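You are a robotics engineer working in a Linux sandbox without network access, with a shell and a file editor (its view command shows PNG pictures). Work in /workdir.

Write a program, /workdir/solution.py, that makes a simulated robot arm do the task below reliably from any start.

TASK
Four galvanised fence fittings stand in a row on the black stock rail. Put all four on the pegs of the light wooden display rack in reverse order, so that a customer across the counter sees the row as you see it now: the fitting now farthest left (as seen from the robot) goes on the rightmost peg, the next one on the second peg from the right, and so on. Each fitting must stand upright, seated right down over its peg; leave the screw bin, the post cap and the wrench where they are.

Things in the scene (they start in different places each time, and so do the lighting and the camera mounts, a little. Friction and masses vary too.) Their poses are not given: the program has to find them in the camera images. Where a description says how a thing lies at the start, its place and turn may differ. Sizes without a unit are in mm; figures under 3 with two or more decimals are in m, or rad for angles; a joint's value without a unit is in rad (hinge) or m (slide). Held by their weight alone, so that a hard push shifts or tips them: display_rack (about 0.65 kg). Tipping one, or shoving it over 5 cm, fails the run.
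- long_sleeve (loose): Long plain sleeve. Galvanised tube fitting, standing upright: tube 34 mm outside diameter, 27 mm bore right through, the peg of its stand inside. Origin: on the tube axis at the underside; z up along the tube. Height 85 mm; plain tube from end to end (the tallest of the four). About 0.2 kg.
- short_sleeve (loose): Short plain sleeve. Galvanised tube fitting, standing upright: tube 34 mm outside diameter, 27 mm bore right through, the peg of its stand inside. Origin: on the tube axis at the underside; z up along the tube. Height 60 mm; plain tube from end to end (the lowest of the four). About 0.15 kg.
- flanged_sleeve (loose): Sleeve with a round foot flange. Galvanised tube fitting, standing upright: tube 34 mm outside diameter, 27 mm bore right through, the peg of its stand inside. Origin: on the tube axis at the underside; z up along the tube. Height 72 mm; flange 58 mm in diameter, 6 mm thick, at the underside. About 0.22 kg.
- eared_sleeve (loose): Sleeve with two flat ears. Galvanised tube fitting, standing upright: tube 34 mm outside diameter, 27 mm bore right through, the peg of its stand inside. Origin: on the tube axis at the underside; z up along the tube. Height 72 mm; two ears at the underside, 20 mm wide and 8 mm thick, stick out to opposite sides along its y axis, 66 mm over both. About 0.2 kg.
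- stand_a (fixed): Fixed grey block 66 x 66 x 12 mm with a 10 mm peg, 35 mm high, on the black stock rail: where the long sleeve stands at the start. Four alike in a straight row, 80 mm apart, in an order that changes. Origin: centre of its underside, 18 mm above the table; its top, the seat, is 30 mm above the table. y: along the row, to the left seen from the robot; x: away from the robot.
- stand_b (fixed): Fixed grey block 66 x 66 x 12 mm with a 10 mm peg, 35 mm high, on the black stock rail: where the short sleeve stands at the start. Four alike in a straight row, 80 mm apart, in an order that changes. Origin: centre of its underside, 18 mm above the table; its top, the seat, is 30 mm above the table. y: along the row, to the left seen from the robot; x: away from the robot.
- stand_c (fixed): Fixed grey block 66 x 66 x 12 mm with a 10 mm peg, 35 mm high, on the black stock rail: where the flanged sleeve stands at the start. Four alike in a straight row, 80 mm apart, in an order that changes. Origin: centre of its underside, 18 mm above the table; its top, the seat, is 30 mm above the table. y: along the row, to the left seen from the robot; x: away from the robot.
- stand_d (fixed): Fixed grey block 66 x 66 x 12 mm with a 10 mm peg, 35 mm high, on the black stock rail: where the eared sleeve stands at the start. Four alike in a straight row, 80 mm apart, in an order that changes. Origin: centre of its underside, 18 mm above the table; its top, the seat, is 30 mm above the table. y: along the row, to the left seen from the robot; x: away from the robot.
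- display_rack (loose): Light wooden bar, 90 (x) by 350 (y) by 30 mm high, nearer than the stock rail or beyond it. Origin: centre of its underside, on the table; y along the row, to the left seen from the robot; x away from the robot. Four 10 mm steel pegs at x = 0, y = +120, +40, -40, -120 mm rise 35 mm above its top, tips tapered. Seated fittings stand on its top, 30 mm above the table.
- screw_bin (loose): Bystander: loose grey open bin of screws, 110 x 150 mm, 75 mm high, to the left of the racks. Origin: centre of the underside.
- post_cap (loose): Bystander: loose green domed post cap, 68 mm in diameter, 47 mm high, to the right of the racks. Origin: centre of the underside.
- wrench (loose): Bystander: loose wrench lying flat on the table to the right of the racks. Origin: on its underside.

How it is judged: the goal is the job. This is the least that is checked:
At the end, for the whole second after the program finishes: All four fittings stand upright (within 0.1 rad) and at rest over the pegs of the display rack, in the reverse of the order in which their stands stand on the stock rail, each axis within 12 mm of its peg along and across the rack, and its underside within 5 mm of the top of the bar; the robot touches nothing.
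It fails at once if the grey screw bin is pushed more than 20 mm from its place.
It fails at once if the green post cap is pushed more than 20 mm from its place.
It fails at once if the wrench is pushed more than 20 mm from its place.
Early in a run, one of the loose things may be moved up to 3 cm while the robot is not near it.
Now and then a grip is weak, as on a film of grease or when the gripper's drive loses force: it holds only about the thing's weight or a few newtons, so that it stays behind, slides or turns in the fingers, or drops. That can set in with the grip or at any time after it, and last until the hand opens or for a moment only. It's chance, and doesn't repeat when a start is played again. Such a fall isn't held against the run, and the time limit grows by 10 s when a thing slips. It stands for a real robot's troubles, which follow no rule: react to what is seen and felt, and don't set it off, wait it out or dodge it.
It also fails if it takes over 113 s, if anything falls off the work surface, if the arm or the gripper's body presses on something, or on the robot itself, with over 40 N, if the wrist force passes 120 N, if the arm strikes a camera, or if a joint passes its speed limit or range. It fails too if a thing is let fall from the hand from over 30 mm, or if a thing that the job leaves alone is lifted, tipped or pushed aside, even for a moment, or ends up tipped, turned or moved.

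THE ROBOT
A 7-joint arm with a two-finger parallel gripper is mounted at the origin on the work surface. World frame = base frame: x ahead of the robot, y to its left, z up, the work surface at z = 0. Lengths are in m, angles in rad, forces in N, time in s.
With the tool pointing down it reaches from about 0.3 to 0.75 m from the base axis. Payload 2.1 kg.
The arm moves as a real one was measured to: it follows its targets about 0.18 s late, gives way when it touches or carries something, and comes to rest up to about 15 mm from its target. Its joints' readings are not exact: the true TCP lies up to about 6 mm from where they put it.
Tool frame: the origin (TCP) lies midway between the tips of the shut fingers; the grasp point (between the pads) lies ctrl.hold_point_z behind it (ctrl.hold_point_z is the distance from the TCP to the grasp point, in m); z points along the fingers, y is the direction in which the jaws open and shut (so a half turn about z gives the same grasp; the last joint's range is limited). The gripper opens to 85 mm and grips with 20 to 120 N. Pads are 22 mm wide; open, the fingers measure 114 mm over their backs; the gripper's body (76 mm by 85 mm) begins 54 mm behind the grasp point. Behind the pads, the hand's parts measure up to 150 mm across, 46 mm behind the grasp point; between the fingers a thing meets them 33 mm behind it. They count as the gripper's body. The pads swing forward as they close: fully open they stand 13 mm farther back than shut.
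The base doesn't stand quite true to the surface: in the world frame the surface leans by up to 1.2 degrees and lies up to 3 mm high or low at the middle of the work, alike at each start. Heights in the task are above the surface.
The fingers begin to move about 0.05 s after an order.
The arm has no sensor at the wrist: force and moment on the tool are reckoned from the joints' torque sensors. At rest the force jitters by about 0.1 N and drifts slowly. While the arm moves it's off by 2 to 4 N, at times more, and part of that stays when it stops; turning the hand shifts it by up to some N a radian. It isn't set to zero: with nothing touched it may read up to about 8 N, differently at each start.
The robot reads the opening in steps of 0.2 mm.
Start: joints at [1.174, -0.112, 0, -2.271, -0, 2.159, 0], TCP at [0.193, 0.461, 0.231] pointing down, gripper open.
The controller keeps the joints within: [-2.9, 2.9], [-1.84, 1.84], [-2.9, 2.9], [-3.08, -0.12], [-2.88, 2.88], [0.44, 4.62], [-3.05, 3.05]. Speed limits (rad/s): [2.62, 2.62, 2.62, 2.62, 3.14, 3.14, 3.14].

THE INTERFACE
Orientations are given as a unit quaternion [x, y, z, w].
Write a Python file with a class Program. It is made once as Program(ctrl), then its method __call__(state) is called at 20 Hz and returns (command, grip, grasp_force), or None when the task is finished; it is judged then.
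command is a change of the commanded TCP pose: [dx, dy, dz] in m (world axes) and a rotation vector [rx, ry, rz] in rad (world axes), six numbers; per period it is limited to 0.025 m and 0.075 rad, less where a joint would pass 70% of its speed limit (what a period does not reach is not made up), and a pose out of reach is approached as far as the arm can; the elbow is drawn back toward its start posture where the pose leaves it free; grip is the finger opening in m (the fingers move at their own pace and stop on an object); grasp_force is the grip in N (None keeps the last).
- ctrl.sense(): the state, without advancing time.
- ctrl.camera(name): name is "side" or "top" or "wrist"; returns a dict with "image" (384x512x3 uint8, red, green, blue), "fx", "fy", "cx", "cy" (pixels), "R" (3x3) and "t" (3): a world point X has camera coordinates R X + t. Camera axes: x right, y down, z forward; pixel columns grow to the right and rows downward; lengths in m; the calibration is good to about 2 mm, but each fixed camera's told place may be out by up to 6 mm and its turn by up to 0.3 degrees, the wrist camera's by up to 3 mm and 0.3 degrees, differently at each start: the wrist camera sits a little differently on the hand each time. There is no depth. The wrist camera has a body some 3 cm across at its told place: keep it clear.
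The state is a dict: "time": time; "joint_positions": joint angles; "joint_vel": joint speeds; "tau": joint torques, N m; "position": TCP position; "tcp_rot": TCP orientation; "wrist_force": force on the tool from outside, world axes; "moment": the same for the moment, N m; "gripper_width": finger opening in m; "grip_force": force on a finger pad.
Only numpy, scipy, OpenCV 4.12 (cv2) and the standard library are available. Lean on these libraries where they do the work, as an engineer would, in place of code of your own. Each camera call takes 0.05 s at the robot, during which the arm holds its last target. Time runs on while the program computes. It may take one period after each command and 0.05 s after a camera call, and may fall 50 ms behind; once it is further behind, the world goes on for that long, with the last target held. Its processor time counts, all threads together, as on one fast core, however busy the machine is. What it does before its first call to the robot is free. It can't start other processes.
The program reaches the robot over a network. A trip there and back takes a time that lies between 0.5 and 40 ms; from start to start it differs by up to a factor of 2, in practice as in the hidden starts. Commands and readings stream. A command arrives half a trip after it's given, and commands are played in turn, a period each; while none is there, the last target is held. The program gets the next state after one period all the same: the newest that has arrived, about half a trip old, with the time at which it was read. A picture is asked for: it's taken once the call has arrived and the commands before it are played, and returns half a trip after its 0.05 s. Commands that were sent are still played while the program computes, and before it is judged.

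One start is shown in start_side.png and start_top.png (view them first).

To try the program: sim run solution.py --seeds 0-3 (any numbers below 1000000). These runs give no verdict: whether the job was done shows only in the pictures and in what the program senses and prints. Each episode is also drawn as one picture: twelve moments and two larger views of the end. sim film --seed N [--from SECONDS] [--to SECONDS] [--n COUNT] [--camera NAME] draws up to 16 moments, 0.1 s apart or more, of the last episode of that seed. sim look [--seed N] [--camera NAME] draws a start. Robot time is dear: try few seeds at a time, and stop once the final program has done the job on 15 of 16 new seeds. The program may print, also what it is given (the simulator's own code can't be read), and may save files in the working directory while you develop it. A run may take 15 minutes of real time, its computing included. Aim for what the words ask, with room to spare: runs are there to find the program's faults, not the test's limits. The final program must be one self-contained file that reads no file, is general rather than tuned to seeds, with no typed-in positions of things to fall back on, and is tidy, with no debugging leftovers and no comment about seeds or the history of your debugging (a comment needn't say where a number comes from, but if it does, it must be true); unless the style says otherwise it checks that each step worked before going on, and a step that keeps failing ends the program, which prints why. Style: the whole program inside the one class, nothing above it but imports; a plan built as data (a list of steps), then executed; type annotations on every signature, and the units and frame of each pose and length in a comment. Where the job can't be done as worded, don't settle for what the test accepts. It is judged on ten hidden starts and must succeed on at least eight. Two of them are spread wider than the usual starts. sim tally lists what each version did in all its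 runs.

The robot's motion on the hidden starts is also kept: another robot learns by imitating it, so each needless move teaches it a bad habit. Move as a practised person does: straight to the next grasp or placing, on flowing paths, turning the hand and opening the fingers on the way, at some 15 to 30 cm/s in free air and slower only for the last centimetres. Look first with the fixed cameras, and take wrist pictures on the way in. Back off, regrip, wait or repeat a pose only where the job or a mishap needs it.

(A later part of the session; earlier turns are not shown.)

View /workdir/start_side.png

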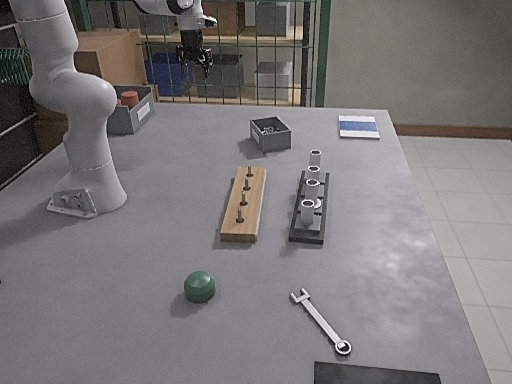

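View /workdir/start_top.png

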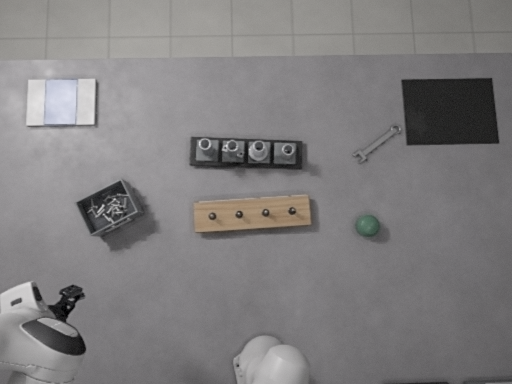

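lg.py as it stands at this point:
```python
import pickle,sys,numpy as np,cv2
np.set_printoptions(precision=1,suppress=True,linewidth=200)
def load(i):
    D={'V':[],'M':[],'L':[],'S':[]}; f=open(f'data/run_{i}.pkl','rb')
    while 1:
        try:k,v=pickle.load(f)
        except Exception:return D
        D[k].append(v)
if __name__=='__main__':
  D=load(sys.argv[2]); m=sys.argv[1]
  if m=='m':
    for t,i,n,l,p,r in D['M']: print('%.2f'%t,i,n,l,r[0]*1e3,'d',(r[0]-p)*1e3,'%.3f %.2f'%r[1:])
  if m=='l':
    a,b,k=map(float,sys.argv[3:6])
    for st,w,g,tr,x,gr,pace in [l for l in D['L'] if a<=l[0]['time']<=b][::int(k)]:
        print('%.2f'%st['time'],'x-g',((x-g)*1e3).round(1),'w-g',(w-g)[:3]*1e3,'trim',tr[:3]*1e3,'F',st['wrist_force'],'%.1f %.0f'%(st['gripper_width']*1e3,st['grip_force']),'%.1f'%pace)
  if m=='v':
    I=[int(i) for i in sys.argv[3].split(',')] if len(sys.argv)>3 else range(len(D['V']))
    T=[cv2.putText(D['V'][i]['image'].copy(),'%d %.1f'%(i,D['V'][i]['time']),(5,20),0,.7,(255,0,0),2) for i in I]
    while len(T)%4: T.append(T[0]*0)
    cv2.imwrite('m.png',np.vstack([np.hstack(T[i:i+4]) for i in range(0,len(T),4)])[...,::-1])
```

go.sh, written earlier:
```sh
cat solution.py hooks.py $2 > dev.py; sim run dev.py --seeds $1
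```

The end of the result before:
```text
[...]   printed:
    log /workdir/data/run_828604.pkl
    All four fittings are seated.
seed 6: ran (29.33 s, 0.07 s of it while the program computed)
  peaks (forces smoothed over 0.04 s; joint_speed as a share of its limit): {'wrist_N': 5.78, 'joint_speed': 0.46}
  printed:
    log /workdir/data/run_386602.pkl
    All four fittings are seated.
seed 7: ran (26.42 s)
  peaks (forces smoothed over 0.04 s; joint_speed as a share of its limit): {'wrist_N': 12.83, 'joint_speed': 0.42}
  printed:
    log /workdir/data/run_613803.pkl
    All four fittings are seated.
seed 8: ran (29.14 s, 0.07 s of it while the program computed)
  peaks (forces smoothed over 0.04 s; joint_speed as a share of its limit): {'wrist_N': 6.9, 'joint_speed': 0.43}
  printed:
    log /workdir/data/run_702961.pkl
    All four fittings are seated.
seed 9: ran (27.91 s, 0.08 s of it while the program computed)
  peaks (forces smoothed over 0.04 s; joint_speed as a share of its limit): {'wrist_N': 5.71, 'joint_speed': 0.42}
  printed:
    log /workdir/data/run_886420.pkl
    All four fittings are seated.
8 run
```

```bash
cd /workdir; cat > summ.py <<'E'
from lg import *
for i in sys.argv[1:]:
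    D=load(i);L=D['L']; g=np.array([l[5] for l in L]); t=np.array([l[0]['time'] for l in L])
    cl=np.where((g[1:]==0)&(g[:-1]>0))[0]+1; op=np.where((g[1:]>0)&(g[:-1]==0))[0]+1
    print(i)
    for a,b in zip(cl,op):
        E=np.array([(l[4]-L[b-1][2]) for l in L[a:b]])*1e3; k=(np.where(E[:,2]>35)[0].tolist() or [0])[-1]
        f=np.array([l[0]['grip_force'] for l in L[a+12:b]] or [0]);w=np.array([l[0]['gripper_width'] for l in L[a+12:b]] or [0])*1e3
        print(' %.1f-%.1f'%(t[a],t[b]),'grasp',(L[a+4][4]-L[a][2])[:3]*1e3,'entry',E[k,:2],'max',np.hypot(*E[k:,:2].T).max().round(1),'seat',E[-1],'F %.0f-%.0f w %.1f-%.1f'%(f.min(),f.max(),w.min(),w.max()))
E
python3 summ.py 395447 840815 534158 828604 386602 613803 702961 886420; python3 lg.py m 613803; python3 lg.py l 613803 3 10 2
```

```text
395447
 2.9-6.9 grasp [ 0.6 -1.6 -0.3] entry [2.9 1. ] max 4.2 seat [ 2.  -0.3 -1.1  6.5 -3.8  6.9] F 60-60 w 32.2-32.2
 9.4-13.3 grasp [-3.3 -1.4  1.4] entry [ 2.  -1.4] max 3.7 seat [ 1.1 -0.2 -4.1 -5.9 -1.4 -0.2] F 60-60 w 33.4-33.4
 15.7-19.9 grasp [-2.7  0.4  1. ] entry [1.5 0.9] max 3.7 seat [ 0.  -0.3 -9.6  0.1  0.   1.2] F 60-60 w 32.2-32.2
 22.8-27.5 grasp [-2.4  0.8  1.8] entry [1.2 0.9] max 3.6 seat [  0.2  -1.2 -10.4  -8.2  -0.3   4. ] F 60-60 w 33.3-33.3
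840815
 3.4-7.7 grasp [ 0.1  0.5 -0.7] entry [0.6 0.2] max 2.8 seat [ 2.7 -0.9  0.1 -1.1 -0.9  1.2] F 60-60 w 33.0-33.0
 10.3-13.6 grasp [1.  0.9 2.9] entry [1.  0.7] max 1.2 seat [-0.4 -0.1  8.2 -6.8  3.8 -6. ] F 25-66 w 31.6-32.4
 15.9-19.2 grasp [0.8 1.1 2.3] entry [ 0.9 -0.3] max 1.1 seat [ 0.5 -0.1  5.1 -5.4  3.1  7.1] F 60-60 w 33.3-33.3
 21.6-24.9 grasp [ 0.6 -0.1  1.1] entry [ 0.8 -0.3] max 1.1 seat [-0.2  0.4  7.8  6.5  2.6  3.3] F 60-60 w 33.0-33.0
534158
 2.6-6.5 grasp [ 0.4 -0.4  0.1] entry [3.4 0.3] max 3.6 seat [ 1.3  1.4  0.4 11.6 -0.8 -1.9] F 60-60 w 33.3-33.3
 9.1-12.9 grasp [-2.6 -1.6  1.8] entry [ 1.5 -0.5] max 3.4 seat [ 1.2  0.  -4.  -1.5  1.  -1. ] F 59-60 w 32.8-32.8
 15.3-19.3 grasp [-3.1  1.4  1.9] entry [1.1 1.1] max 3.5 seat [ 0.8  0.2 -7.8  0.4  0.8 -8.5] F 59-60 w 32.1-32.1
 21.9-26.2 grasp [-1.7 -1.   0.9] entry [1.5 1.3] max 3.5 seat [ 0.3 -0.3 -5.2 -2.2  0.5  1.9] F 60-60 w 33.3-33.3
828604
 3.5-7.2 grasp [ 0.5  1.  -0.3] entry [ 1.1 -1.4] max 1.8 seat [ 0.3  0.1 -0.6 -3.7  3.4  0.4] F 59-60 w 32.7-32.7
 9.7-12.9 grasp [0.7 1.  1.4] entry [ 1.2 -1.2] max 1.9 seat [ -0.1  -1.8   2.4 -12.5   6.3  -1.8] F 60-60 w 33.3-33.3
 15.2-18.7 grasp [ 0.9 -0.1  1.1] entry [0.1 0.7] max 3.1 seat [ 0.9  0.6  0.4  8.2 -3.6 -0.9] F 60-60 w 31.9-31.9
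 21.3-25.1 grasp [-0.2 -1.   0.4] entry [-0.2 -1. ] max 1.5 seat [ 0.6 -0.2 -5.5  2.7 -0.6  1.1] F 31-33 w 32.2-32.2
386602
 2.7-7.0 grasp [ 1.1 -1.6  0.1] entry [2.2 1.6] max 3.5 seat [ 0.8  0.1 -4.7  5.9 -2.5 10.6] F 59-60 w 31.9-31.9
 9.6-13.3 grasp [-2.5 -1.3  1.5] entry [ 1.9 -0.4] max 3.8 seat [ 3.8  0.4  1.6 -3.6 -2.2 -1.3] F 60-60 w 33.1-33.1
 15.8-19.8 grasp [-3.6  0.2  1. ] entry [0.4 0.3] max 3.7 seat [ 2.2  0.5 -3.6  3.  -0.6  1.7] F 60-60 w 33.1-33.1
 22.5-27.1 grasp [-3.2 -0.   0.8] entry [1.3 1. ] max 3.4 seat [ 1.5 -0.3 -5.9 -4.  -3.1  2.4] F 60-60 w 33.0-33.0
613803
 3.3-7.0 grasp [0.4 1.2 0.7] entry [1.4 1.1] max 2.4 seat [-0.5 -0.6 -0.5 -7.1  4.7  5.3] F 60-60 w 33.3-33.3
 9.5-12.6 grasp [ 0.5 -0.6  0.9] entry [ 1.6 -2.2] max 2.7 seat [ -0.1  -1.7   5.8 -11.2   4.6  -1.5] F 60-60 w 33.3-33.3
 14.9-18.0 grasp [0.1 0.1 1.7] entry [1.  1.4] max 1.7 seat [ -0.2  -0.3   6.    6.2   2.4 -12. ] F 60-60 w 31.8-31.8
 20.5-24.1 grasp [ 0.5 -1.   2. ] entry [ 1.2 -0.5] max 1.5 seat [1.1 0.3 5.3 4.5 0.7 1.6] F 60-60 w 33.1-33.1
702961
 3.0-7.4 grasp [-0.2 -1.5 -1. ] entry [5.  0.8] max 5.2 seat [ 0.2 -0.1 -3.1  6.  -3.2 14.3] F 59-59 w 31.9-31.9
 10.2-14.1 grasp [-2.9 -0.5  2.3] entry [ 2.4 -1. ] max 3.4 seat [ 0.9 -0.1 -2.6 -1.7  1.5 -1.4] F 60-60 w 32.5-32.5
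 16.6-20.3 grasp [-2.3  1.9  1.4] entry [ 1.1 -0.3] max 3.5 seat [ 3.1 -0.1 -0.3  2.7  0.4  2.4] F 60-66 w 31.8-33.0
 22.8-26.9 grasp [-4.1  0.4  1.2] entry [2.  1.4] max 3.9 seat [ 1.8  0.2 -3.3 -1.1 -1.7  2.3] F 60-60 w 32.7-32.7
886420
 3.2-7.7 grasp [-0.1  0.3 -0.3] entry [ 0.5 -0.6] max 1.9 seat [ 1.2  0.  -5.  -1.1 -2.6  1.1] F 60-60 w 33.4-33.4
 10.3-13.5 grasp [0.8 1.4 3.1] entry [1.1 0.1] max 1.1 seat [ 0.  -0.4  1.7 -6.   4.2 -1.7] F 60-66 w 31.6-33.3
 15.8-19.3 grasp [0.7 0.5 3.3] entry [ 1.3 -0.4] max 2.0 seat [ 2.   0.1  0.5 -6.9 -2.6 -5. ] F 59-60 w 32.2-32.2
 21.7-25.6 grasp [ 0.7 -0.3  1.1] entry [ 0.8 -1. ] max 1.4 seat [  0.5   0.1 -10.3   2.3  -1.9   0.5] F 60-60 w 33.3-33.3
2.43 1 _find_on_stand 96 [697.5 197.4  32. ] d [ 9.3 -0.9  2. ] -0.095 0.67
2.43 1 _find_on_stand 60 [695.6 195.3  94. ] d [ -1.9  -2.1 -10. ] 0.000 0.80
2.81 2 _find_on_stand 96 [696.  196.1  33.3] d [-1.4 -1.3  1.3] -0.100 0.72
2.81 2 _find_on_stand 60 [694.5 195.   93.3] d [ -1.6  -1.1 -12. ] 0.000 0.81
3.69 3 _pick 60 [  0.3   0.8 -35.5] d [2.  0.8 0. ] 0.000 0.48
5.29 5 _find_peg 208 [497.9 -48.9  29.3] d [-6.6 -5.9 -0.7] 0.138 0.54
5.29 5 _find_peg 24 [497.8 -49.1  29.3] d [-0.2 -0.2  0. ] 0.000 0.86
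5.62 6 _find_peg 208 [497.1 -47.1  29.3] d [-0.7  2.   0. ] 0.164 0.34
5.62 6 _find_peg 24 [496.8 -47.3  29.3] d [-0.3 -0.2  0. ] 0.000 0.75
8.65 7 _find_on_stand 96 [686.2 116.3  34. ] d [-1.9 -0.3  0.7] -0.095 0.69
8.65 7 _find_on_stand 60 [687.3 114.1 105.3] d [ 1.1 -2.2 -0.7] 0.000 0.82
8.93 8 _find_on_stand 96 [686.9 115.9  34. ] d [ 0.7 -0.3  0. ] -0.095 0.76
8.93 8 _find_on_stand 60 [687.6 113.1 106.7] d [ 0.7 -2.8  0.7] 0.000 0.81
9.85 9 _pick 60 [  1.9   0.2 -35.5] d [1.8 0.2 0. ] 0.000 0.57
11.16 11 _find_peg 176 [487.3  31.5  26.7] d [ 3.6 -0.2 -2.7] 0.144 0.52
11.16 11 _find_peg 24 [487.3  31.   26.7] d [ 0.  -0.5  0. ] 0.000 0.80
11.48 12 _find_peg 176 [487.8  34.1  26.7] d [0.5 3.2 0. ] 0.130 0.34
11.48 12 _find_peg 24 [487.5  33.8  26.7] d [-0.3 -0.3  0. ] 0.000 0.79
14.07 13 _find_on_stand 96 [677.2  36.6  33.3] d [-2.1  0.3 -0.7] -0.095 0.76
14.07 13 _find_on_stand 60 [676.   40.6 118. ] d [-1.2  4.  12.7] 0.000 0.78
14.29 14 _find_on_stand 96 [677.5  36.3  33.3] d [ 0.3 -0.3  0. ] -0.095 0.73
14.29 14 _find_on_stand 60 [675.9  40.4 118. ] d [-1.6  4.1 12.7] 0.000 0.82
15.32 15 _pick 60 [  0.7   0.8 -35.1] d [1.  0.8 0. ] 0.000 0.52
16.57 17 _find_peg 144 [477.1 111.3  26.7] d [ 0.  -1.8  0. ] 0.138 0.69
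16.57 17 _find_peg 24 [477.3 110.6  26.7] d [ 0.2 -0.7  0. ] 0.000 0.78
16.90 18 _find_peg 144 [478.1 113.4  26.7] d [0.8 2.8 0. ] 0.138 0.43
16.90 18 _find_peg 24 [478.  113.3  26.7] d [-0.2 -0.2  0. ] 0.000 0.78
19.63 19 _find_on_stand 96 [667.4 -43.7  34.7] d [-2.5 -0.4  1.3] -0.100 0.84
19.63 19 _find_on_stand 60 [669. -45. 104.] d [ 1.7 -1.2 -2.7] 0.000 0.79
19.91 20 _find_on_stand 96 [668.1 -44.   33.3] d [ 0.7 -0.3 -1.3] -0.089 0.75
19.91 20 _find_on_stand 60 [668.1 -45.7 104.7] d [-0.  -1.7 -0.7] 0.000 0.83
20.88 21 _pick 60 [  2.2   0.2 -34.4] d [1.5 0.2 0. ] 0.000 0.59
22.44 23 _find_peg 112 [466.8 192.4  26.7] d [-0.2 -0.2  0. ] 0.138 0.65
22.44 23 _find_peg 24 [466.3 192.   26.7] d [-0.5 -0.3  0. ] 0.000 0.72
22.77 24 _find_peg 112 [468.  193.4  26.7] d [1.7 1.3 0. ] 0.152 0.50
22.77 24 _find_peg 24 [468.1 193.2  26.7] d [ 0.2 -0.2  0. ] 0.000 0.53
3.04 x-g [ -8.   -3.7  24.8 -19.3  14.3  -9. ] w-g [0.2 0.1 4.5] trim [ 5.1  4.5 -0.3] F [-0.1 -1.8 -0.5] 66.0 0 1.0
3.14 x-g [ -5.6  -1.2  15.8 -15.6  10.9  -6.7] w-g [0.1 0.  0.1] trim [6.7 5.1 0. ] F [ 0.5 -1.6 -0.6] 66.0 0 1.0
3.24 x-g [ -3.2   0.9   8.7 -10.7   6.5  -5.8] w-g [0.1 0.  0.1] trim [7.7 5.1 0. ] F [ 0.3 -1.6  0.8] 66.0 0 1.0
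3.34 x-g [-1.6  1.6  3.4 -6.3  4.8 -6.1] w-g [0.1 0.  0.1] trim [8.3 4.7 0. ] F [ 0.6 -2.  -0. ] 66.0 0 1.0
3.44 x-g [-0.5  1.5  0.8 -2.1  4.6 -6.8] w-g [0.1 0.  0.1] trim [8.5 4.3 0. ] F [ 0.1 -1.8 -0.2] 63.5 0 1.0
3.54 x-g [ 0.4  1.2  0.7  2.1  4.2 -7.6] w-g [0.1 0.  0.1] trim [8.5 3.9 0. ] F [-0.2 -2.6  0.5] 49.1 0 1.0
3.64 x-g [ 1.2  1.5  1.3  6.1  2.8 -8.1] w-g [0.1 0.  0.1] trim [8.3 3.5 0. ] F [-1.8 -2.8 12.3] 34.2 23 1.0
3.82 x-g [ 192.7  240.8    2.7    4.3    2.5 -238. ] w-g [190.8 238.2  13.2] trim [ 7.4  2.6 -0.5] F [-0.5 -3.  -0. ] 33.3 60 1.0
3.92 x-g [ 192.7  240.9    2.7    5.5    2.5 -238.1] w-g [190.8 238.2  31.3] trim [ 6.9  1.8 -0.3] F [-0.8 -2.8 -0.3] 33.3 60 1.0
4.02 x-g [ 193.7  240.9    4.3    4.5   -0.3 -236.2] w-g [190.8 238.2  56.3] trim [6.2 1.1 0.1] F [ 0.3 -1.9 -3.7] 33.3 60 1.0
4.12 x-g [ 195.8  241.1   12.7    2.5   -6.7 -232. ] w-g [188.4 235.2  77.3] trim [4.9 0.2 0.4] F [ 0.3 -2.2 -3.1] 33.3 60 1.0
4.22 x-g [ 196.8  241.2   30.9    1.4   -9.1 -227.5] w-g [181.7 226.8  92.9] trim [ 3.3 -0.7  0.6] F [ 0.3 -2.8 -3.4] 33.3 60 1.0
4.39 x-g [ 195.2  236.    75.5    0.8  -12.3 -222.3] w-g [158.1 197.3 110.1] trim [ 2.1 -1.5  0.6] F [-0.   0.2 -1.3] 33.3 60 1.0
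4.49 x-g [ 193.   229.2   96.4    2.1  -15.4 -221.2] w-g [141.3 176.4 113.1] trim [ 1.7 -1.8  0.5] F [ 2.1 -0.6  1.2] 33.3 60 1.0
4.59 x-g [ 185.8  216.4  106.5    1.1  -12.5 -208.7] w-g [124.4 155.3 113.3] trim [ 1.3 -2.1  0.4] F [ 1.1  0.7 -0.9] 33.3 60 1.0
4.69 x-g [ 171.6  193.7  110.5   -0.1   -1.1 -191.1] w-g [107.5 134.3 113.3] trim [ 1.1 -2.3  0.4] F [ 0.6 -1.6  0.1] 33.3 60 1.0
4.79 x-g [ 155.8  167.8  111.8    1.4    5.6 -172.4] w-g [ 90.7 113.2 113.3] trim [ 0.8 -2.4  0.3] F [ 0.9 -1.4  0.6] 33.3 60 1.0
4.89 x-g [ 138.5  143.1  111.6    3.9    9.7 -151. ] w-g [ 73.8  92.1 113.3] trim [ 0.6 -2.4  0.3] F [ 0.3 -2.6 -0.3] 33.3 60 1.0
4.99 x-g [ 120.2  120.8  110.8    6.2   12.6 -127.1] w-g [ 56.9  71.  113.3] trim [ 0.4 -2.5  0.3] F [ 0.4 -1.8 -0.9] 33.3 60 1.0
5.09 x-g [ 101.4  100.   110.1    8.    14.7 -102.3] w-g [ 40.   50.  112.1] trim [ 0.2 -2.5  0.4] F [ 0.  -0.5 -1.1] 33.3 60 1.0
5.19 x-g [ 82.9  79.4 109.7   9.3  16.  -78.8] w-g [ 23.5  29.4 107.3] trim [ 0.  -2.5  0.4] F [-0.4 -1.6 -1.1] 33.3 60 1.0
5.29 x-g [ 71.3  64.4 109.7  10.4  16.6 -66.1] w-g [15.9 17.9 98.2] trim [-0.1 -2.5  0.4] F [ 0.1 -1.5 -0.9] 33.3 60 1.0
5.47 x-g [ 38.2  25.1 102.   12.6  15.5 -39.5] w-g [ 2.9  2.7 71.3] trim [-0.4 -2.5  0.4] F [-0.5 -1.7 -2. ] 33.3 60 1.0
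5.58 x-g [ 25.8  13.   95.4  14.3  13.4 -31.3] w-g [ 1.1  1.  56.3] trim [-0.6 -2.3  0.4] F [-0.5 -1.3  1.1] 33.3 60 0.7
5.75 x-g [  9.4  -0.5  68.9   9.4   7.4 -40.6] w-g [ 1.  -0.7 45.1] trim [-1.  -1.8  0.5] F [-0.8 -1.7 -0.1] 33.3 60 0.1
5.85 x-g [  2.3  -2.1  54.5   7.   10.1 -33.7] w-g [ 0.4 -0.3 44.1] trim [-0.8 -1.2  0.8] F [-1.1 -1.2 -2.7] 33.3 60 0.1
5.95 x-g [ -0.3  -1.5  46.8   4.8   9.6 -24.3] w-g [ 0.2 -0.1 42.1] trim [-0.1 -0.7  1.4] F [-1.1 -2.6 -1.5] 33.3 60 0.6
6.05 x-g [ -0.4   0.2  43.8   3.    6.6 -15. ] w-g [ 0.1 -0.1 35. ] trim [ 0.5 -0.7  2.1] F [-0.4 -2.3 -0.6] 33.3 60 1.0
6.15 x-g [ 0.7  1.9 43.6  1.8  2.8 -8.3] w-g [ 0.  -0.  26.1] trim [ 0.6 -1.2  2.3] F [-0.2 -1.3 -0.6] 33.3 60 1.0
6.25 x-g [ 1.6  2.2 42.3  0.2 -0.8 -4.6] w-g [ 0.  -0.  18.6] trim [ 0.3 -1.8  1.9] F [ 0.1 -1.5  0.1] 33.3 60 1.0
6.35 x-g [ 1.4  1.1 37.1 -1.7 -2.  -2.6] w-g [ 0.  -0.  12.3] trim [-0.1 -2.2  1.5] F [-0.1 -1.8  0.7] 33.3 60 1.0
6.45 x-g [ 0.2 -0.5 28.7 -3.4  0.1 -1.3] w-g [ 0.  -0.   7.1] trim [-0.2 -2.2  1.1] F [ 0.9 -2.2  0.6] 33.3 60 1.0
6.55 x-g [-0.9 -1.7 19.6 -4.7  3.5  0. ] w-g [ 0.  -0.   2.7] trim [ 0.  -1.8  0.9] F [ 0.5 -1.4 -0.1] 33.3 60 1.0
6.65 x-g [-1.2 -2.  11.8 -5.8  5.7  1.5] w-g [ 0. -0.  0.] trim [ 0.4 -1.3  0.9] F [ 1.8 -1.2  0.2] 33.3 60 1.0
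6.75 x-g [-1.1 -1.6  5.8 -6.6  6.2  3. ] w-g [ 0.  -0.  -2.5] trim [ 0.7 -0.8  0.9] F [ 0.2 -1.7 -1.4] 33.3 60 1.0
6.85 x-g [-0.8 -1.   1.9 -7.   5.7  4.5] w-g [ 0. -0. -5.] trim [ 0.9 -0.4  0.9] F [ 0.4 -1.6 -0.7] 33.3 60 1.0
6.95 x-g [-0.5 -0.6 -0.5 -7.1  4.7  5.3] w-g [ 0.  -0.  -7.5] trim [ 1.1 -0.3  0.9] F [-0.2 -2.5 -0.4] 33.3 60 1.0
7.05 x-g [ 0.1 -0.6 -1.2 -7.   2.4  4.5] w-g [ 0.  -0.  -1.3] trim [ 1.1 -0.1  0.9] F [-2.1 -2.   3.8] 33.3 60 1.0
7.15 x-g [-191.7 -164.6  -15.     1.3   -0.2  266.9] w-g [-192.1 -163.9  -13. ] trim [1.  0.  0.6] F [-0.5 -2.2  1. ] 42.9 0 1.0
7.25 x-g [-191.7 -164.7  -15.     1.9   -0.4  266.4] w-g [-192.1 -163.9   -5.8] trim [0.9 0.2 0.3] F [-0.3 -2.   1.4] 57.6 0 1.0
7.35 x-g [-191.7 -164.6  -15.     2.6   -0.6  266.2] w-g [-192.1 -163.9   10.1] trim [0.8 0.4 0.5] F [ 0.1 -1.8  1. ] 66.0 0 1.0
7.45 x-g [-191.  -164.5  -13.6    2.4   -3.4  266.1] w-g [-192.1 -163.9   34.1] trim [0.5 0.6 0.9] F [ 0.4 -1.2 -0.2] 66.0 0 1.0
7.55 x-g [-190.  -164.1   -6.5    3.2   -7.3  265.9] w-g [-189.6 -161.8   57.9] trim [-0.   0.7  1.2] F [-0.2 -2.  -1.3] 66.0 0 1.0
7.65 x-g [-189.4 -163.2    9.6    7.8   -8.1  265.7] w-g [-182.  -155.3   75.9] trim [-0.6  0.7  1.4] F [ 0.7 -1.5 -1.7] 66.0 0 1.0
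7.75 x-g [-187.1 -161.3   33.9   13.5  -11.5  267.3] w-g [-169.4 -144.5   89.2] trim [-0.9  0.7  1.5] F [-1.1 -1.7 -1.7] 66.0 0 1.0
7.85 x-g [-182.6 -156.9   60.    17.4  -18.8  265.9] w-g [-150.7 -128.6   97.7] trim [-1.   0.9  1.5] F [-0.4 -2.2  0.2] 66.0 0 1.0
7.95 x-g [-175.  -148.8   82.    19.5  -26.   253.2] w-g [-130.3 -111.2  100.8] trim [-1.   1.   1.5] F [-1.1 -2.4  1.1] 66.0 0 1.0
8.05 x-g [-163.3 -136.    97.7   20.5  -31.6  232. ] w-g [-109.8  -93.7  101. ] trim [-0.9  1.1  1.3] F [ 0.  -2.8  0. ] 66.0 0 1.0
8.15 x-g [-148.6 -119.   107.8   21.4  -36.2  205.7] w-g [-89.2 -76.1 101. ] trim [-0.8  1.1  1.2] F [-0.8 -2.7  0.9] 66.0 0 1.0
8.25 x-g [-131.4 -100.   111.9   23.3  -37.7  175.9] w-g [-68.7 -58.6 101. ] trim [-0.7  1.2  1.1] F [-1.6 -2.2  0.3] 66.0 0 1.0
8.35 x-g [-112.5  -81.3  111.5   24.8  -35.7  144.4] w-g [-48.2 -41.1  99.8] trim [-0.6  1.2  1. ] F [ 1.3 -2.   0.7] 66.0 0 1.0
8.45 x-g [-92.6 -63.6 109.2  25.7 -32.  113.1] w-g [-28.  -23.9  95. ] trim [-0.5  1.2  0.9] F [-0.1 -2.4 -0.6] 66.0 0 1.0
8.55 x-g [-72.4 -46.5 106.5  26.3 -28.3  84.2] w-g [-12.  -10.2  85.4] trim [-0.4  1.2  0.8] F [-0.  -2.6  1.5] 66.0 0 1.0
8.65 x-g [-50.9 -27.4 103.   26.6 -25.6  55.8] w-g [-1.9 -0.8 72.5] trim [-0.3  1.2  0.8] F [ 0.  -2.   0.6] 66.0 0 1.0
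8.82 x-g [-21.6  -2.8  87.4  26.  -20.7  31.6] w-g [ 0.6  0.9 45.2] trim [0.1 0.9 0.6] F [ 1.2 -0.2 -0.8] 66.0 0 1.0
8.93 x-g [-13.9   4.4  72.9  24.7 -13.6  26.9] w-g [ 0.1  1.1 31.2] trim [0.6 0.3 0.5] F [ 0.5 -0.9  1. ] 66.0 0 1.0
9.10 x-g [-10.8   4.5  42.1  20.9   6.7  22.5] w-g [ 0.   0.5 14. ] trim [ 3.8 -1.2  0.6] F [ 0.6 -1.3 -1.4] 66.0 0 1.0
9.20 x-g [-9.4  3.5 29.1 18.2 11.2 19.6] w-g [-0.   0.2  6.4] trim [ 6.2 -2.   0.8] F [ 0.  -1.5  0.6] 66.0 0 1.0
9.30 x-g [-6.1  1.7 19.4 14.5  8.  14.8] w-g [-0.   0.1 -0. ] trim [ 8.1 -2.4  1. ] F [-0.4 -2.   0.4] 66.0 0 1.0
9.40 x-g [-3.1  0.2 11.5 12.   4.8 11. ] w-g [-0.   0.  -0.1] trim [ 9.1 -2.4  1.1] F [ 0.2 -1.5  0.4] 66.0 0 1.0
9.50 x-g [-1.2 -0.6  5.2 10.7  3.5  8.7] w-g [-0.   0.  -0.1] trim [ 9.5 -2.2  1.1] F [-0.4 -1.   1.5] 66.0 0 1.0
9.60 x-g [-0.1 -0.6  1.6 10.1  3.5  7.4] w-g [-0.   0.  -0.1] trim [ 9.6 -2.   1.1] F [ 0.2 -0.   0.9] 63.5 0 1.0
9.70 x-g [ 0.5 -0.6  0.9  9.6  3.1  6.3] w-g [-0.   0.  -0.1] trim [ 9.5 -1.8  1.1] F [ 0.1 -1.7  1.2] 49.1 0 1.0
9.80 x-g [ 1.2 -0.3  1.6  9.   1.5  5.4] w-g [-0.   0.  -0.1] trim [ 9.2 -1.7  1.1] F [-2.1 -1.9 10.9] 34.2 24 1.0
9.98 x-g [ 204.7   83.7    4.9   -1.1    1.3 -254.5] w-g [202.9  83.2  16.3] trim [ 8.4 -1.9  0.5] F [ 0.7 -2.   0.6] 33.3 60 1.0
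```

```bash
cd /workdir; python3 - <<'E'
from lg import *
for i,a,b in(('840815',10.3,13.8),('828604',21.3,25.3),('702961',16.6,20.4),('886420',10.3,13.6)):
    print(i,' '.join('%.1f/%.0f'%(l[0]['gripper_width']*1e3,l[0]['grip_force']) for l in load(i)['L'] if a<l[0]['time']<b))
T=[]
for i in('613803','395447'):
    D=load(i);T+=[D['V'][k]['image'] for k in(5,6,11,12,17,18,23,24)]
cv2.imwrite('m.png',np.vstack([np.hstack(T[i:i+4]) for i in range(0,len(T),4)])[...,::-1])
E
python3 lg.py m 395447 | grep -v stand
```

View /workdir/m.png

```text
840815 66.0/0 66.0/0 63.5/0 56.5/0 49.1/0 41.6/0 34.0/1 32.4/60 32.4/60 32.4/60 32.4/60 32.4/60 32.4/60 32.4/60 32.4/60 32.4/60 32.4/60 32.4/60 32.4/60 32.4/60 32.4/60 32.4/60 32.4/60 32.4/60 32.4/60 32.4/60 32.4/60 32.4/60 32.4/60 32.4/60 32.4/60 32.4/60 32.4/60 32.4/60 32.4/60 32.4/60 31.6/65 32.2/25 31.6/65 31.6/65 31.6/65 31.6/66 31.6/66 31.6/66 31.6/66 31.6/66 31.6/66 31.6/66 31.6/66 31.6/66 31.6/66 31.6/66 31.6/66 31.6/66 31.6/66 31.6/66 31.6/66 31.6/66 31.6/66 31.6/71 31.6/66 34.0/0 41.2/0
828604 66.0/0 64.6/0 57.8/0 50.5/0 42.9/0 35.3/2 33.3/60 33.3/60 32.1/49 32.1/49 32.1/49 32.2/33 32.2/31 32.2/31 32.2/31 32.2/31 32.2/31 32.2/31 32.2/31 32.2/31 32.2/31 32.2/31 32.2/31 32.2/31 32.2/31 32.2/31 32.2/31 32.2/31 32.2/31 32.2/31 32.2/31 32.2/31 32.2/31 32.2/31 32.2/31 32.2/31 32.2/31 32.2/31 32.2/31 32.2/31 32.2/31 32.2/31 32.2/31 32.2/31 32.2/31 32.2/31 32.2/31 32.2/31 32.2/31 32.2/31 32.2/31 32.2/31 32.2/31 32.2/31 32.2/31 32.2/31 32.2/31 32.2/31 32.2/31 32.2/31 32.2/31 32.2/31 32.2/31 32.2/31 32.2/31 32.2/31 32.2/31 32.2/31 32.2/31 32.2/31 32.2/31 32.2/31 33.6/0 40.6/0
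702961 66.0/0 66.0/0 63.5/0 56.5/0 49.1/0 41.6/0 34.0/10 33.0/60 33.0/60 33.0/60 33.0/60 33.0/60 33.0/60 33.0/60 33.0/60 33.0/60 33.0/60 33.0/60 33.0/60 33.0/60 33.0/60 33.0/60 33.0/60 33.0/60 33.0/60 33.0/60 33.0/60 33.0/60 33.0/60 33.0/60 33.0/60 33.0/60 33.0/60 33.0/60 33.0/60 33.0/60 33.0/60 33.0/60 33.0/60 33.0/60 33.0/60 33.0/60 33.0/60 33.0/60 33.0/60 33.0/60 33.0/60 33.0/60 33.0/60 33.0/60 33.0/60 31.8/66 31.8/66 31.8/66 31.8/66 31.8/66 31.8/66 31.8/66 31.8/66 31.8/66 31.8/66 31.8/66 31.8/66 31.8/66 31.8/66 31.8/66 31.8/66 31.8/66 31.8/66
886420 66.0/0 66.0/0 62.5/0 55.3/0 47.9/0 40.3/0 33.4/59 33.3/60 33.3/60 33.3/60 33.3/60 33.3/60 33.3/60 33.3/60 33.3/60 33.3/60 33.3/60 33.3/60 33.3/60 33.3/60 33.3/60 33.3/60 33.3/60 33.3/60 33.3/60 33.3/60 33.3/60 33.3/60 33.3/60 31.6/65 31.6/66 31.6/66 31.6/66 31.6/66 31.6/66 31.6/66 31.6/66 31.6/66 31.6/66 31.6/66 31.6/66 31.6/66 31.6/66 31.6/66 31.6/66 31.6/66 31.6/66 31.6/66 31.6/66 31.6/66 31.6/66 31.6/66 31.6/66 31.6/66 31.6/66 31.6/66 31.6/66 31.6/66 31.6/67 31.6/66 35.3/0
3.29 3 _pick 60 [  3.1  -0.5 -37. ] d [ 2.7 -0.5  0. ] 0.000 0.62
4.65 5 _find_peg 208 [613.  -96.4  37.3] d [-8.1  2.7  7.3] -0.155 0.13
4.65 5 _find_peg 24 [613.7 -96.6  37.3] d [ 0.7 -0.2  0. ] 0.000 0.13
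4.65 5 _find_peg 208 [639.8 -89.9  30.7] d [18.7  9.3  0.7] -0.169 0.49
4.65 5 _find_peg 24 [640.7 -90.   30.7] d [ 0.8 -0.2  0. ] 0.000 0.80
5.08 6 _find_peg 208 [638.5 -91.9  30.7] d [-2.2 -1.8  0. ] -0.149 0.20
5.08 6 _find_peg 24 [638.  -92.9  30.7] d [-0.5 -1.   0. ] 0.000 0.20
5.08 6 _find_peg 208 [638.5 -91.9  30.7] d [-2.2 -1.8  0. ] -0.149 0.20
5.08 6 _find_peg 24 [638.  -92.9  30.7] d [-0.5 -1.   0. ] 0.000 0.20
9.72 9 _pick 60 [  4.6  -0.3 -35.3] d [ 3.2 -0.3  0. ] 0.000 0.68
10.97 11 _find_peg 176 [653.8 -10.9  32.7] d [-0.3  0.3  2. ] -0.163 0.48
10.97 11 _find_peg 24 [654.5 -11.1  32.7] d [ 0.7 -0.2  0. ] 0.000 0.79
11.31 12 _find_peg 176 [652.6 -11.6  32.7] d [-1.8 -0.5  0. ] -0.143 0.36
11.31 12 _find_peg 24 [652.8 -11.7  32.7] d [ 0.2 -0.2  0. ] 0.000 0.78
16.08 15 _pick 60 [  3.1  -0.5 -35.7] d [ 2.8 -0.5  0. ] 0.000 0.66
17.50 17 _find_peg 144 [664.3  66.2  40.7] d [ 0.1 -1.3  8. ] -0.169 0.33
17.50 17 _find_peg 24 [664.1  65.7  40.7] d [-0.2 -0.5  0. ] 0.000 0.74
17.82 18 _find_peg 144 [667.6  72.2  40.7] d [3.5 6.5 0. ] -0.169 0.35
17.82 18 _find_peg 24 [665.8  72.7  40.7] d [-1.8  0.5  0. ] 0.000 0.28
17.82 18 _find_peg 144 [667.6  72.2  40.7] d [3.5 6.5 0. ] -0.169 0.35
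17.82 18 _find_peg 24 [665.8  72.7  40.7] d [-1.8  0.5  0. ] 0.000 0.28
23.11 21 _pick 60 [  4.4  -0.2 -35. ] d [ 3.8 -0.2  0. ] 0.000 0.65
24.98 23 _find_peg 112 [680.6 145.5  38. ] d [ 3.   1.  -2.7] -0.169 0.29
24.98 23 _find_peg 24 [680.3 145.7  38. ] d [-0.3  0.2  0. ] 0.000 0.08
24.98 23 _find_peg 112 [674.6 116.4  40.7] d [ -3.  -28.2   0. ] -0.169 0.41
24.98 23 _find_peg 24 [674.6 119.9  40.7] d [0.  3.5 0. ] 0.000 0.17
25.30 24 _find_peg 112 [681.1 144.6  40.7] d [3.5 0.  0. ] -0.169 0.63
25.30 24 _find_peg 24 [680.6 144.6  40.7] d [-0.5  0.   0. ] 0.000 0.68
```

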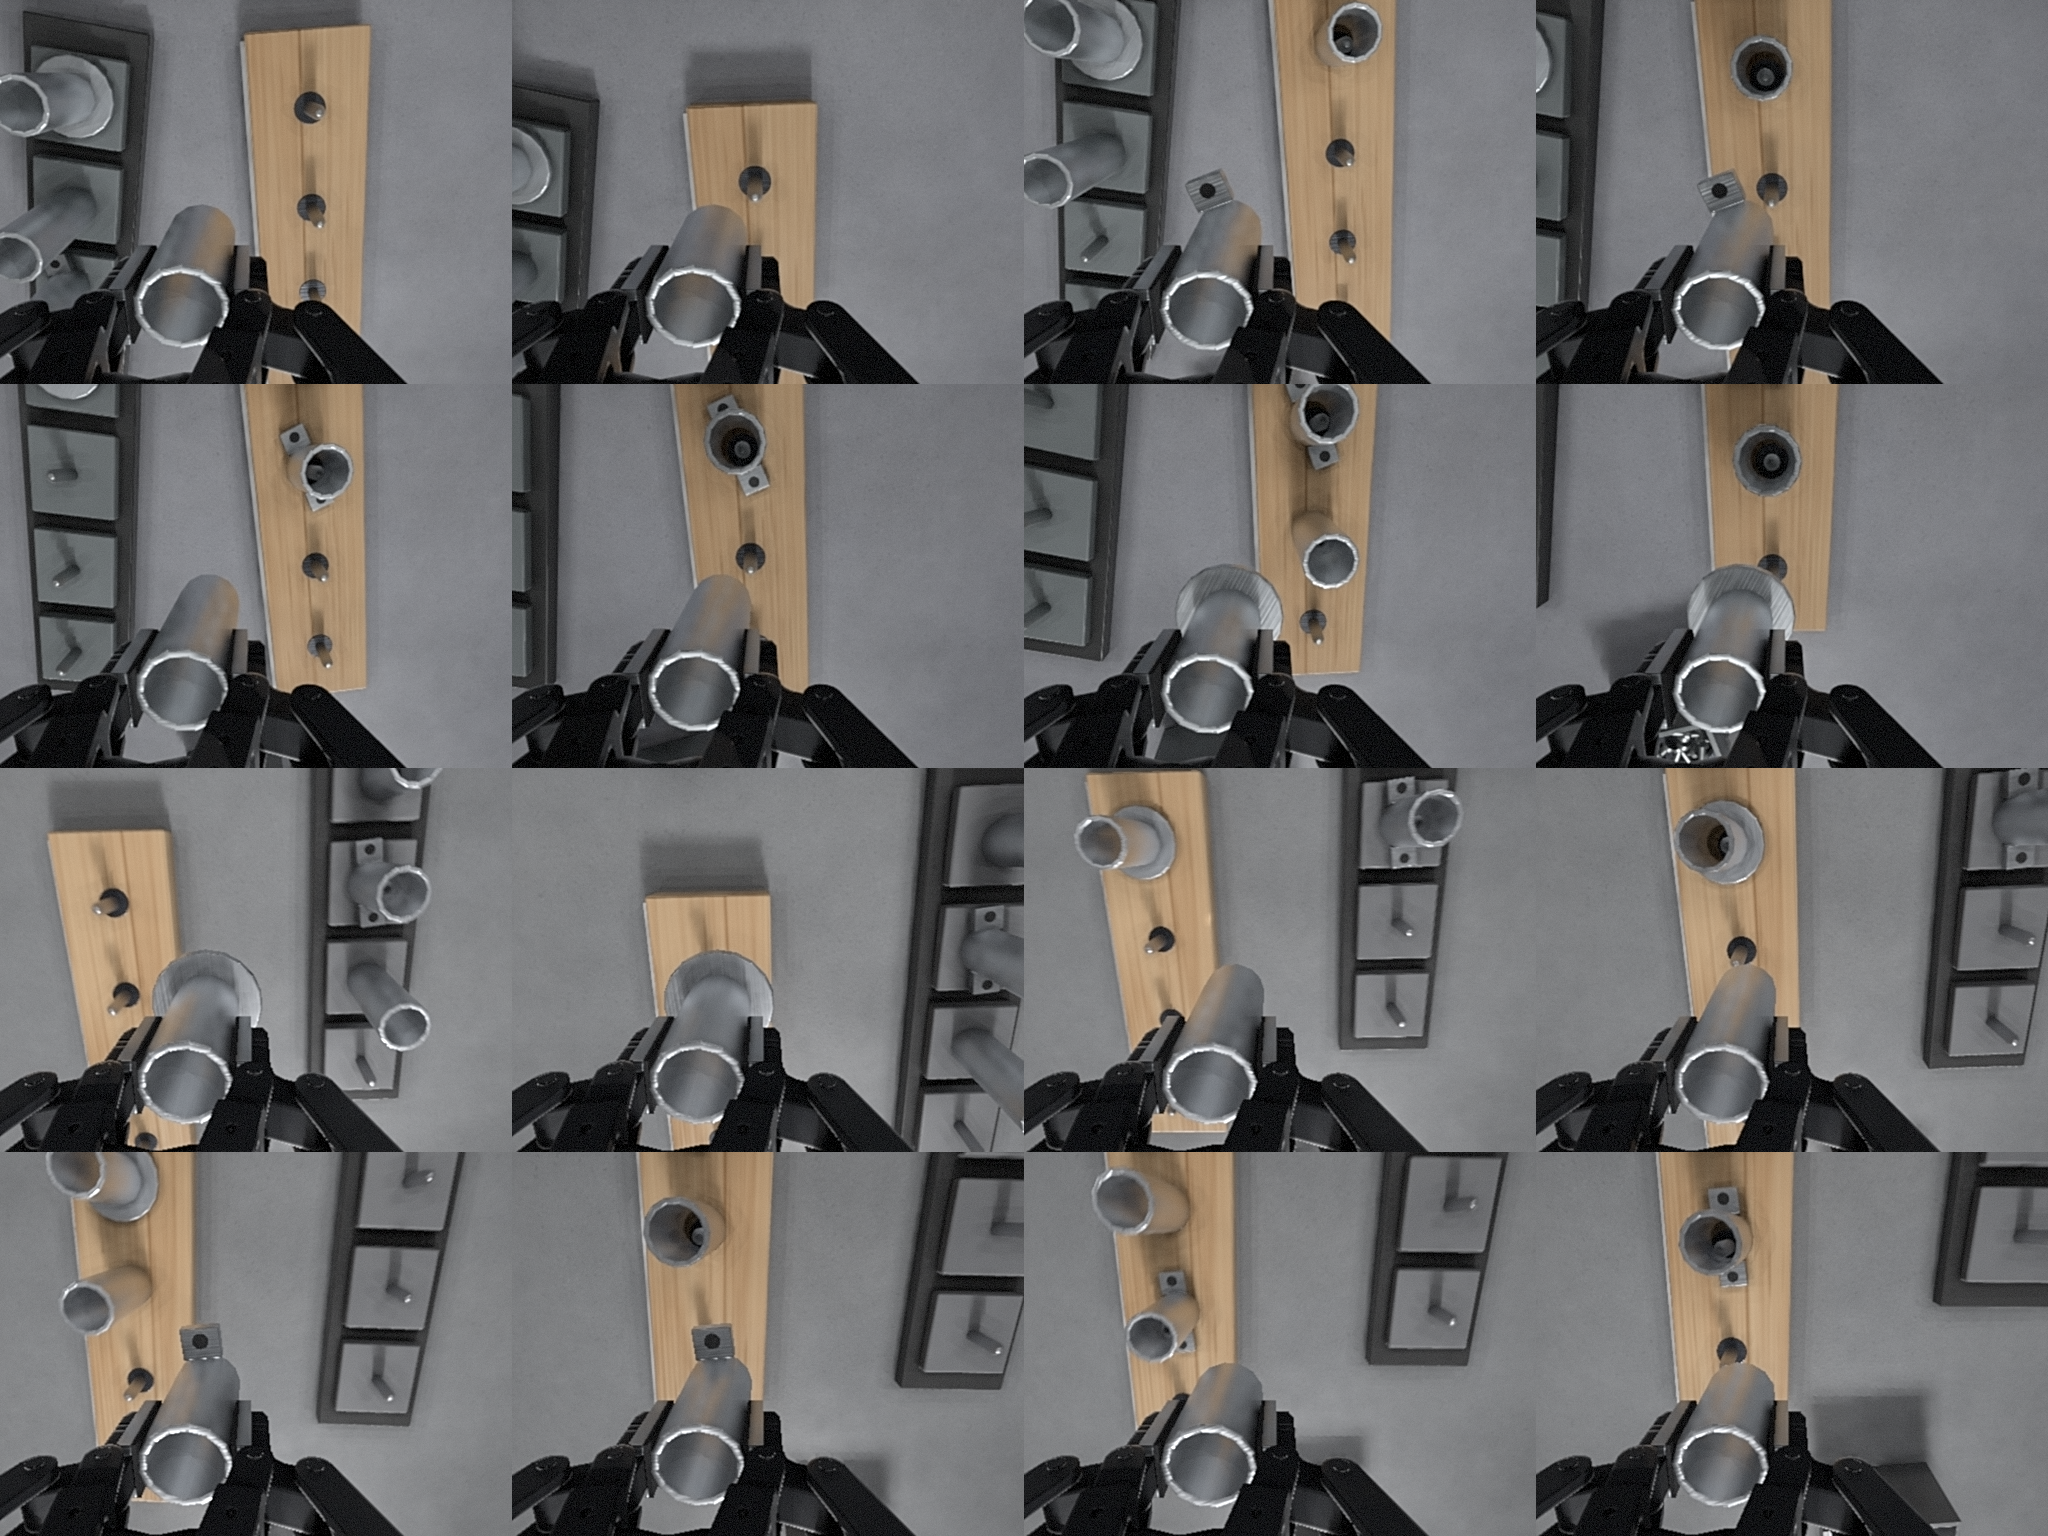

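```bash
cd /workdir; cat > h_drop.py <<'E'
    def _place(s,a,b):
        t0=s.state['time']; rng=np.random.default_rng(int(abs(s.V[0]['t'][0])*1e9)+a); td=rng.uniform(.6,1.7)
        for c in super()._place(a,b):
            if s.state['time']>t0+td: break
            yield c
        s.grip=.045; v=(s.wanted-s.expected[0])*.5
        for k in range(3):
            s.wanted=s.wanted+v*[1,1,0,0,0,0]*.5; yield s._drive()
        p=s._tcp(); s.grip=.085; print('drop',a,round(td,2),p*1e3,s.fittings[a]['height'],len(s.V))
        pickle.dump(('D',(len(s.V),p,a,s.fittings[a]['height'],dict(s.rack),dict(s.rail))),s.f)
        for d in([-.06,.03],[.06,.03],[0,-.07]):
            g=s._pose(np.r_[np.minimum(p[:2]+d,.7),.22],s._down(0))
            for _ in s._follow(np.linspace(s.wanted[:3],g[:3],9),g,.05): yield s._drive()
            yield from s._hold(.2); s._look('wrist')
        s._look('top'); s._look('side')
E
sed -i "s/'S':\[\]}/'S':[],'D':[]}/" lg.py; sh go.sh 10-12 h_drop.py
```

```text
seed 10: ran (34.8 s, 0.06 s of it while the program computed)
  peaks (forces smoothed over 0.04 s; joint_speed as a share of its limit): {'wrist_N': 6.49, 'joint_speed': 0.37}
  printed:
    log /workdir/data/run_580135.pkl
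    drop 0 1.45 [ 576.1 -103.9  174.4] 0.072 5
    drop 1 1.42 [596.3 -66.9 144.3] 0.06 15
    drop 2 1.56 [594.3   2.7 155.7] 0.085 25
    drop 3 0.65 [ 422.  -119.4  183.4] 0.072 34
    All four fittings are seated.
seed 11: ran (33.26 s, 0.05 s of it while the program computed)
  peaks (forces smoothed over 0.04 s; joint_speed as a share of its limit): {'wrist_N': 6.47, 'joint_speed': 0.34}
  printed:
    log /workdir/data/run_73916.pkl
    drop 0 0.96 [576.1 -32.7 179.2] 0.072 5
    drop 1 0.75 [538.2 -33.6 179.8] 0.085 14
    drop 2 1.55 [660.7  -3.1 144.8] 0.072 24
    drop 3 0.61 [ 485.1 -165.8  151.6] 0.06 33
    All four fittings are seated.
seed 12: ran (31.42 s)
  peaks (forces smoothed over 0.04 s; joint_speed as a share of its limit): {'wrist_N': 13.31, 'joint_speed': 0.4}
  printed:
    log /workdir/data/run_61377.pkl
    drop 0 0.94 [597.2  13.8 190.2] 0.085 5
    drop 1 1.11 [530.1  -3.2 165.2] 0.06 14
    drop 2 1.07 [569.1   2.7 175.4] 0.072 23
    drop 3 1.14 [591.9 -17.6 175.7] 0.072 32
    All four fittings are seated.
seed 10 drawn, picture: /workdir/pics/film_17_10.png
seed 11 drawn, picture: /workdir/pics/film_17_11.png
seed 12 drawn, picture: /workdir/pics/film_17_12.png
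3 run
```

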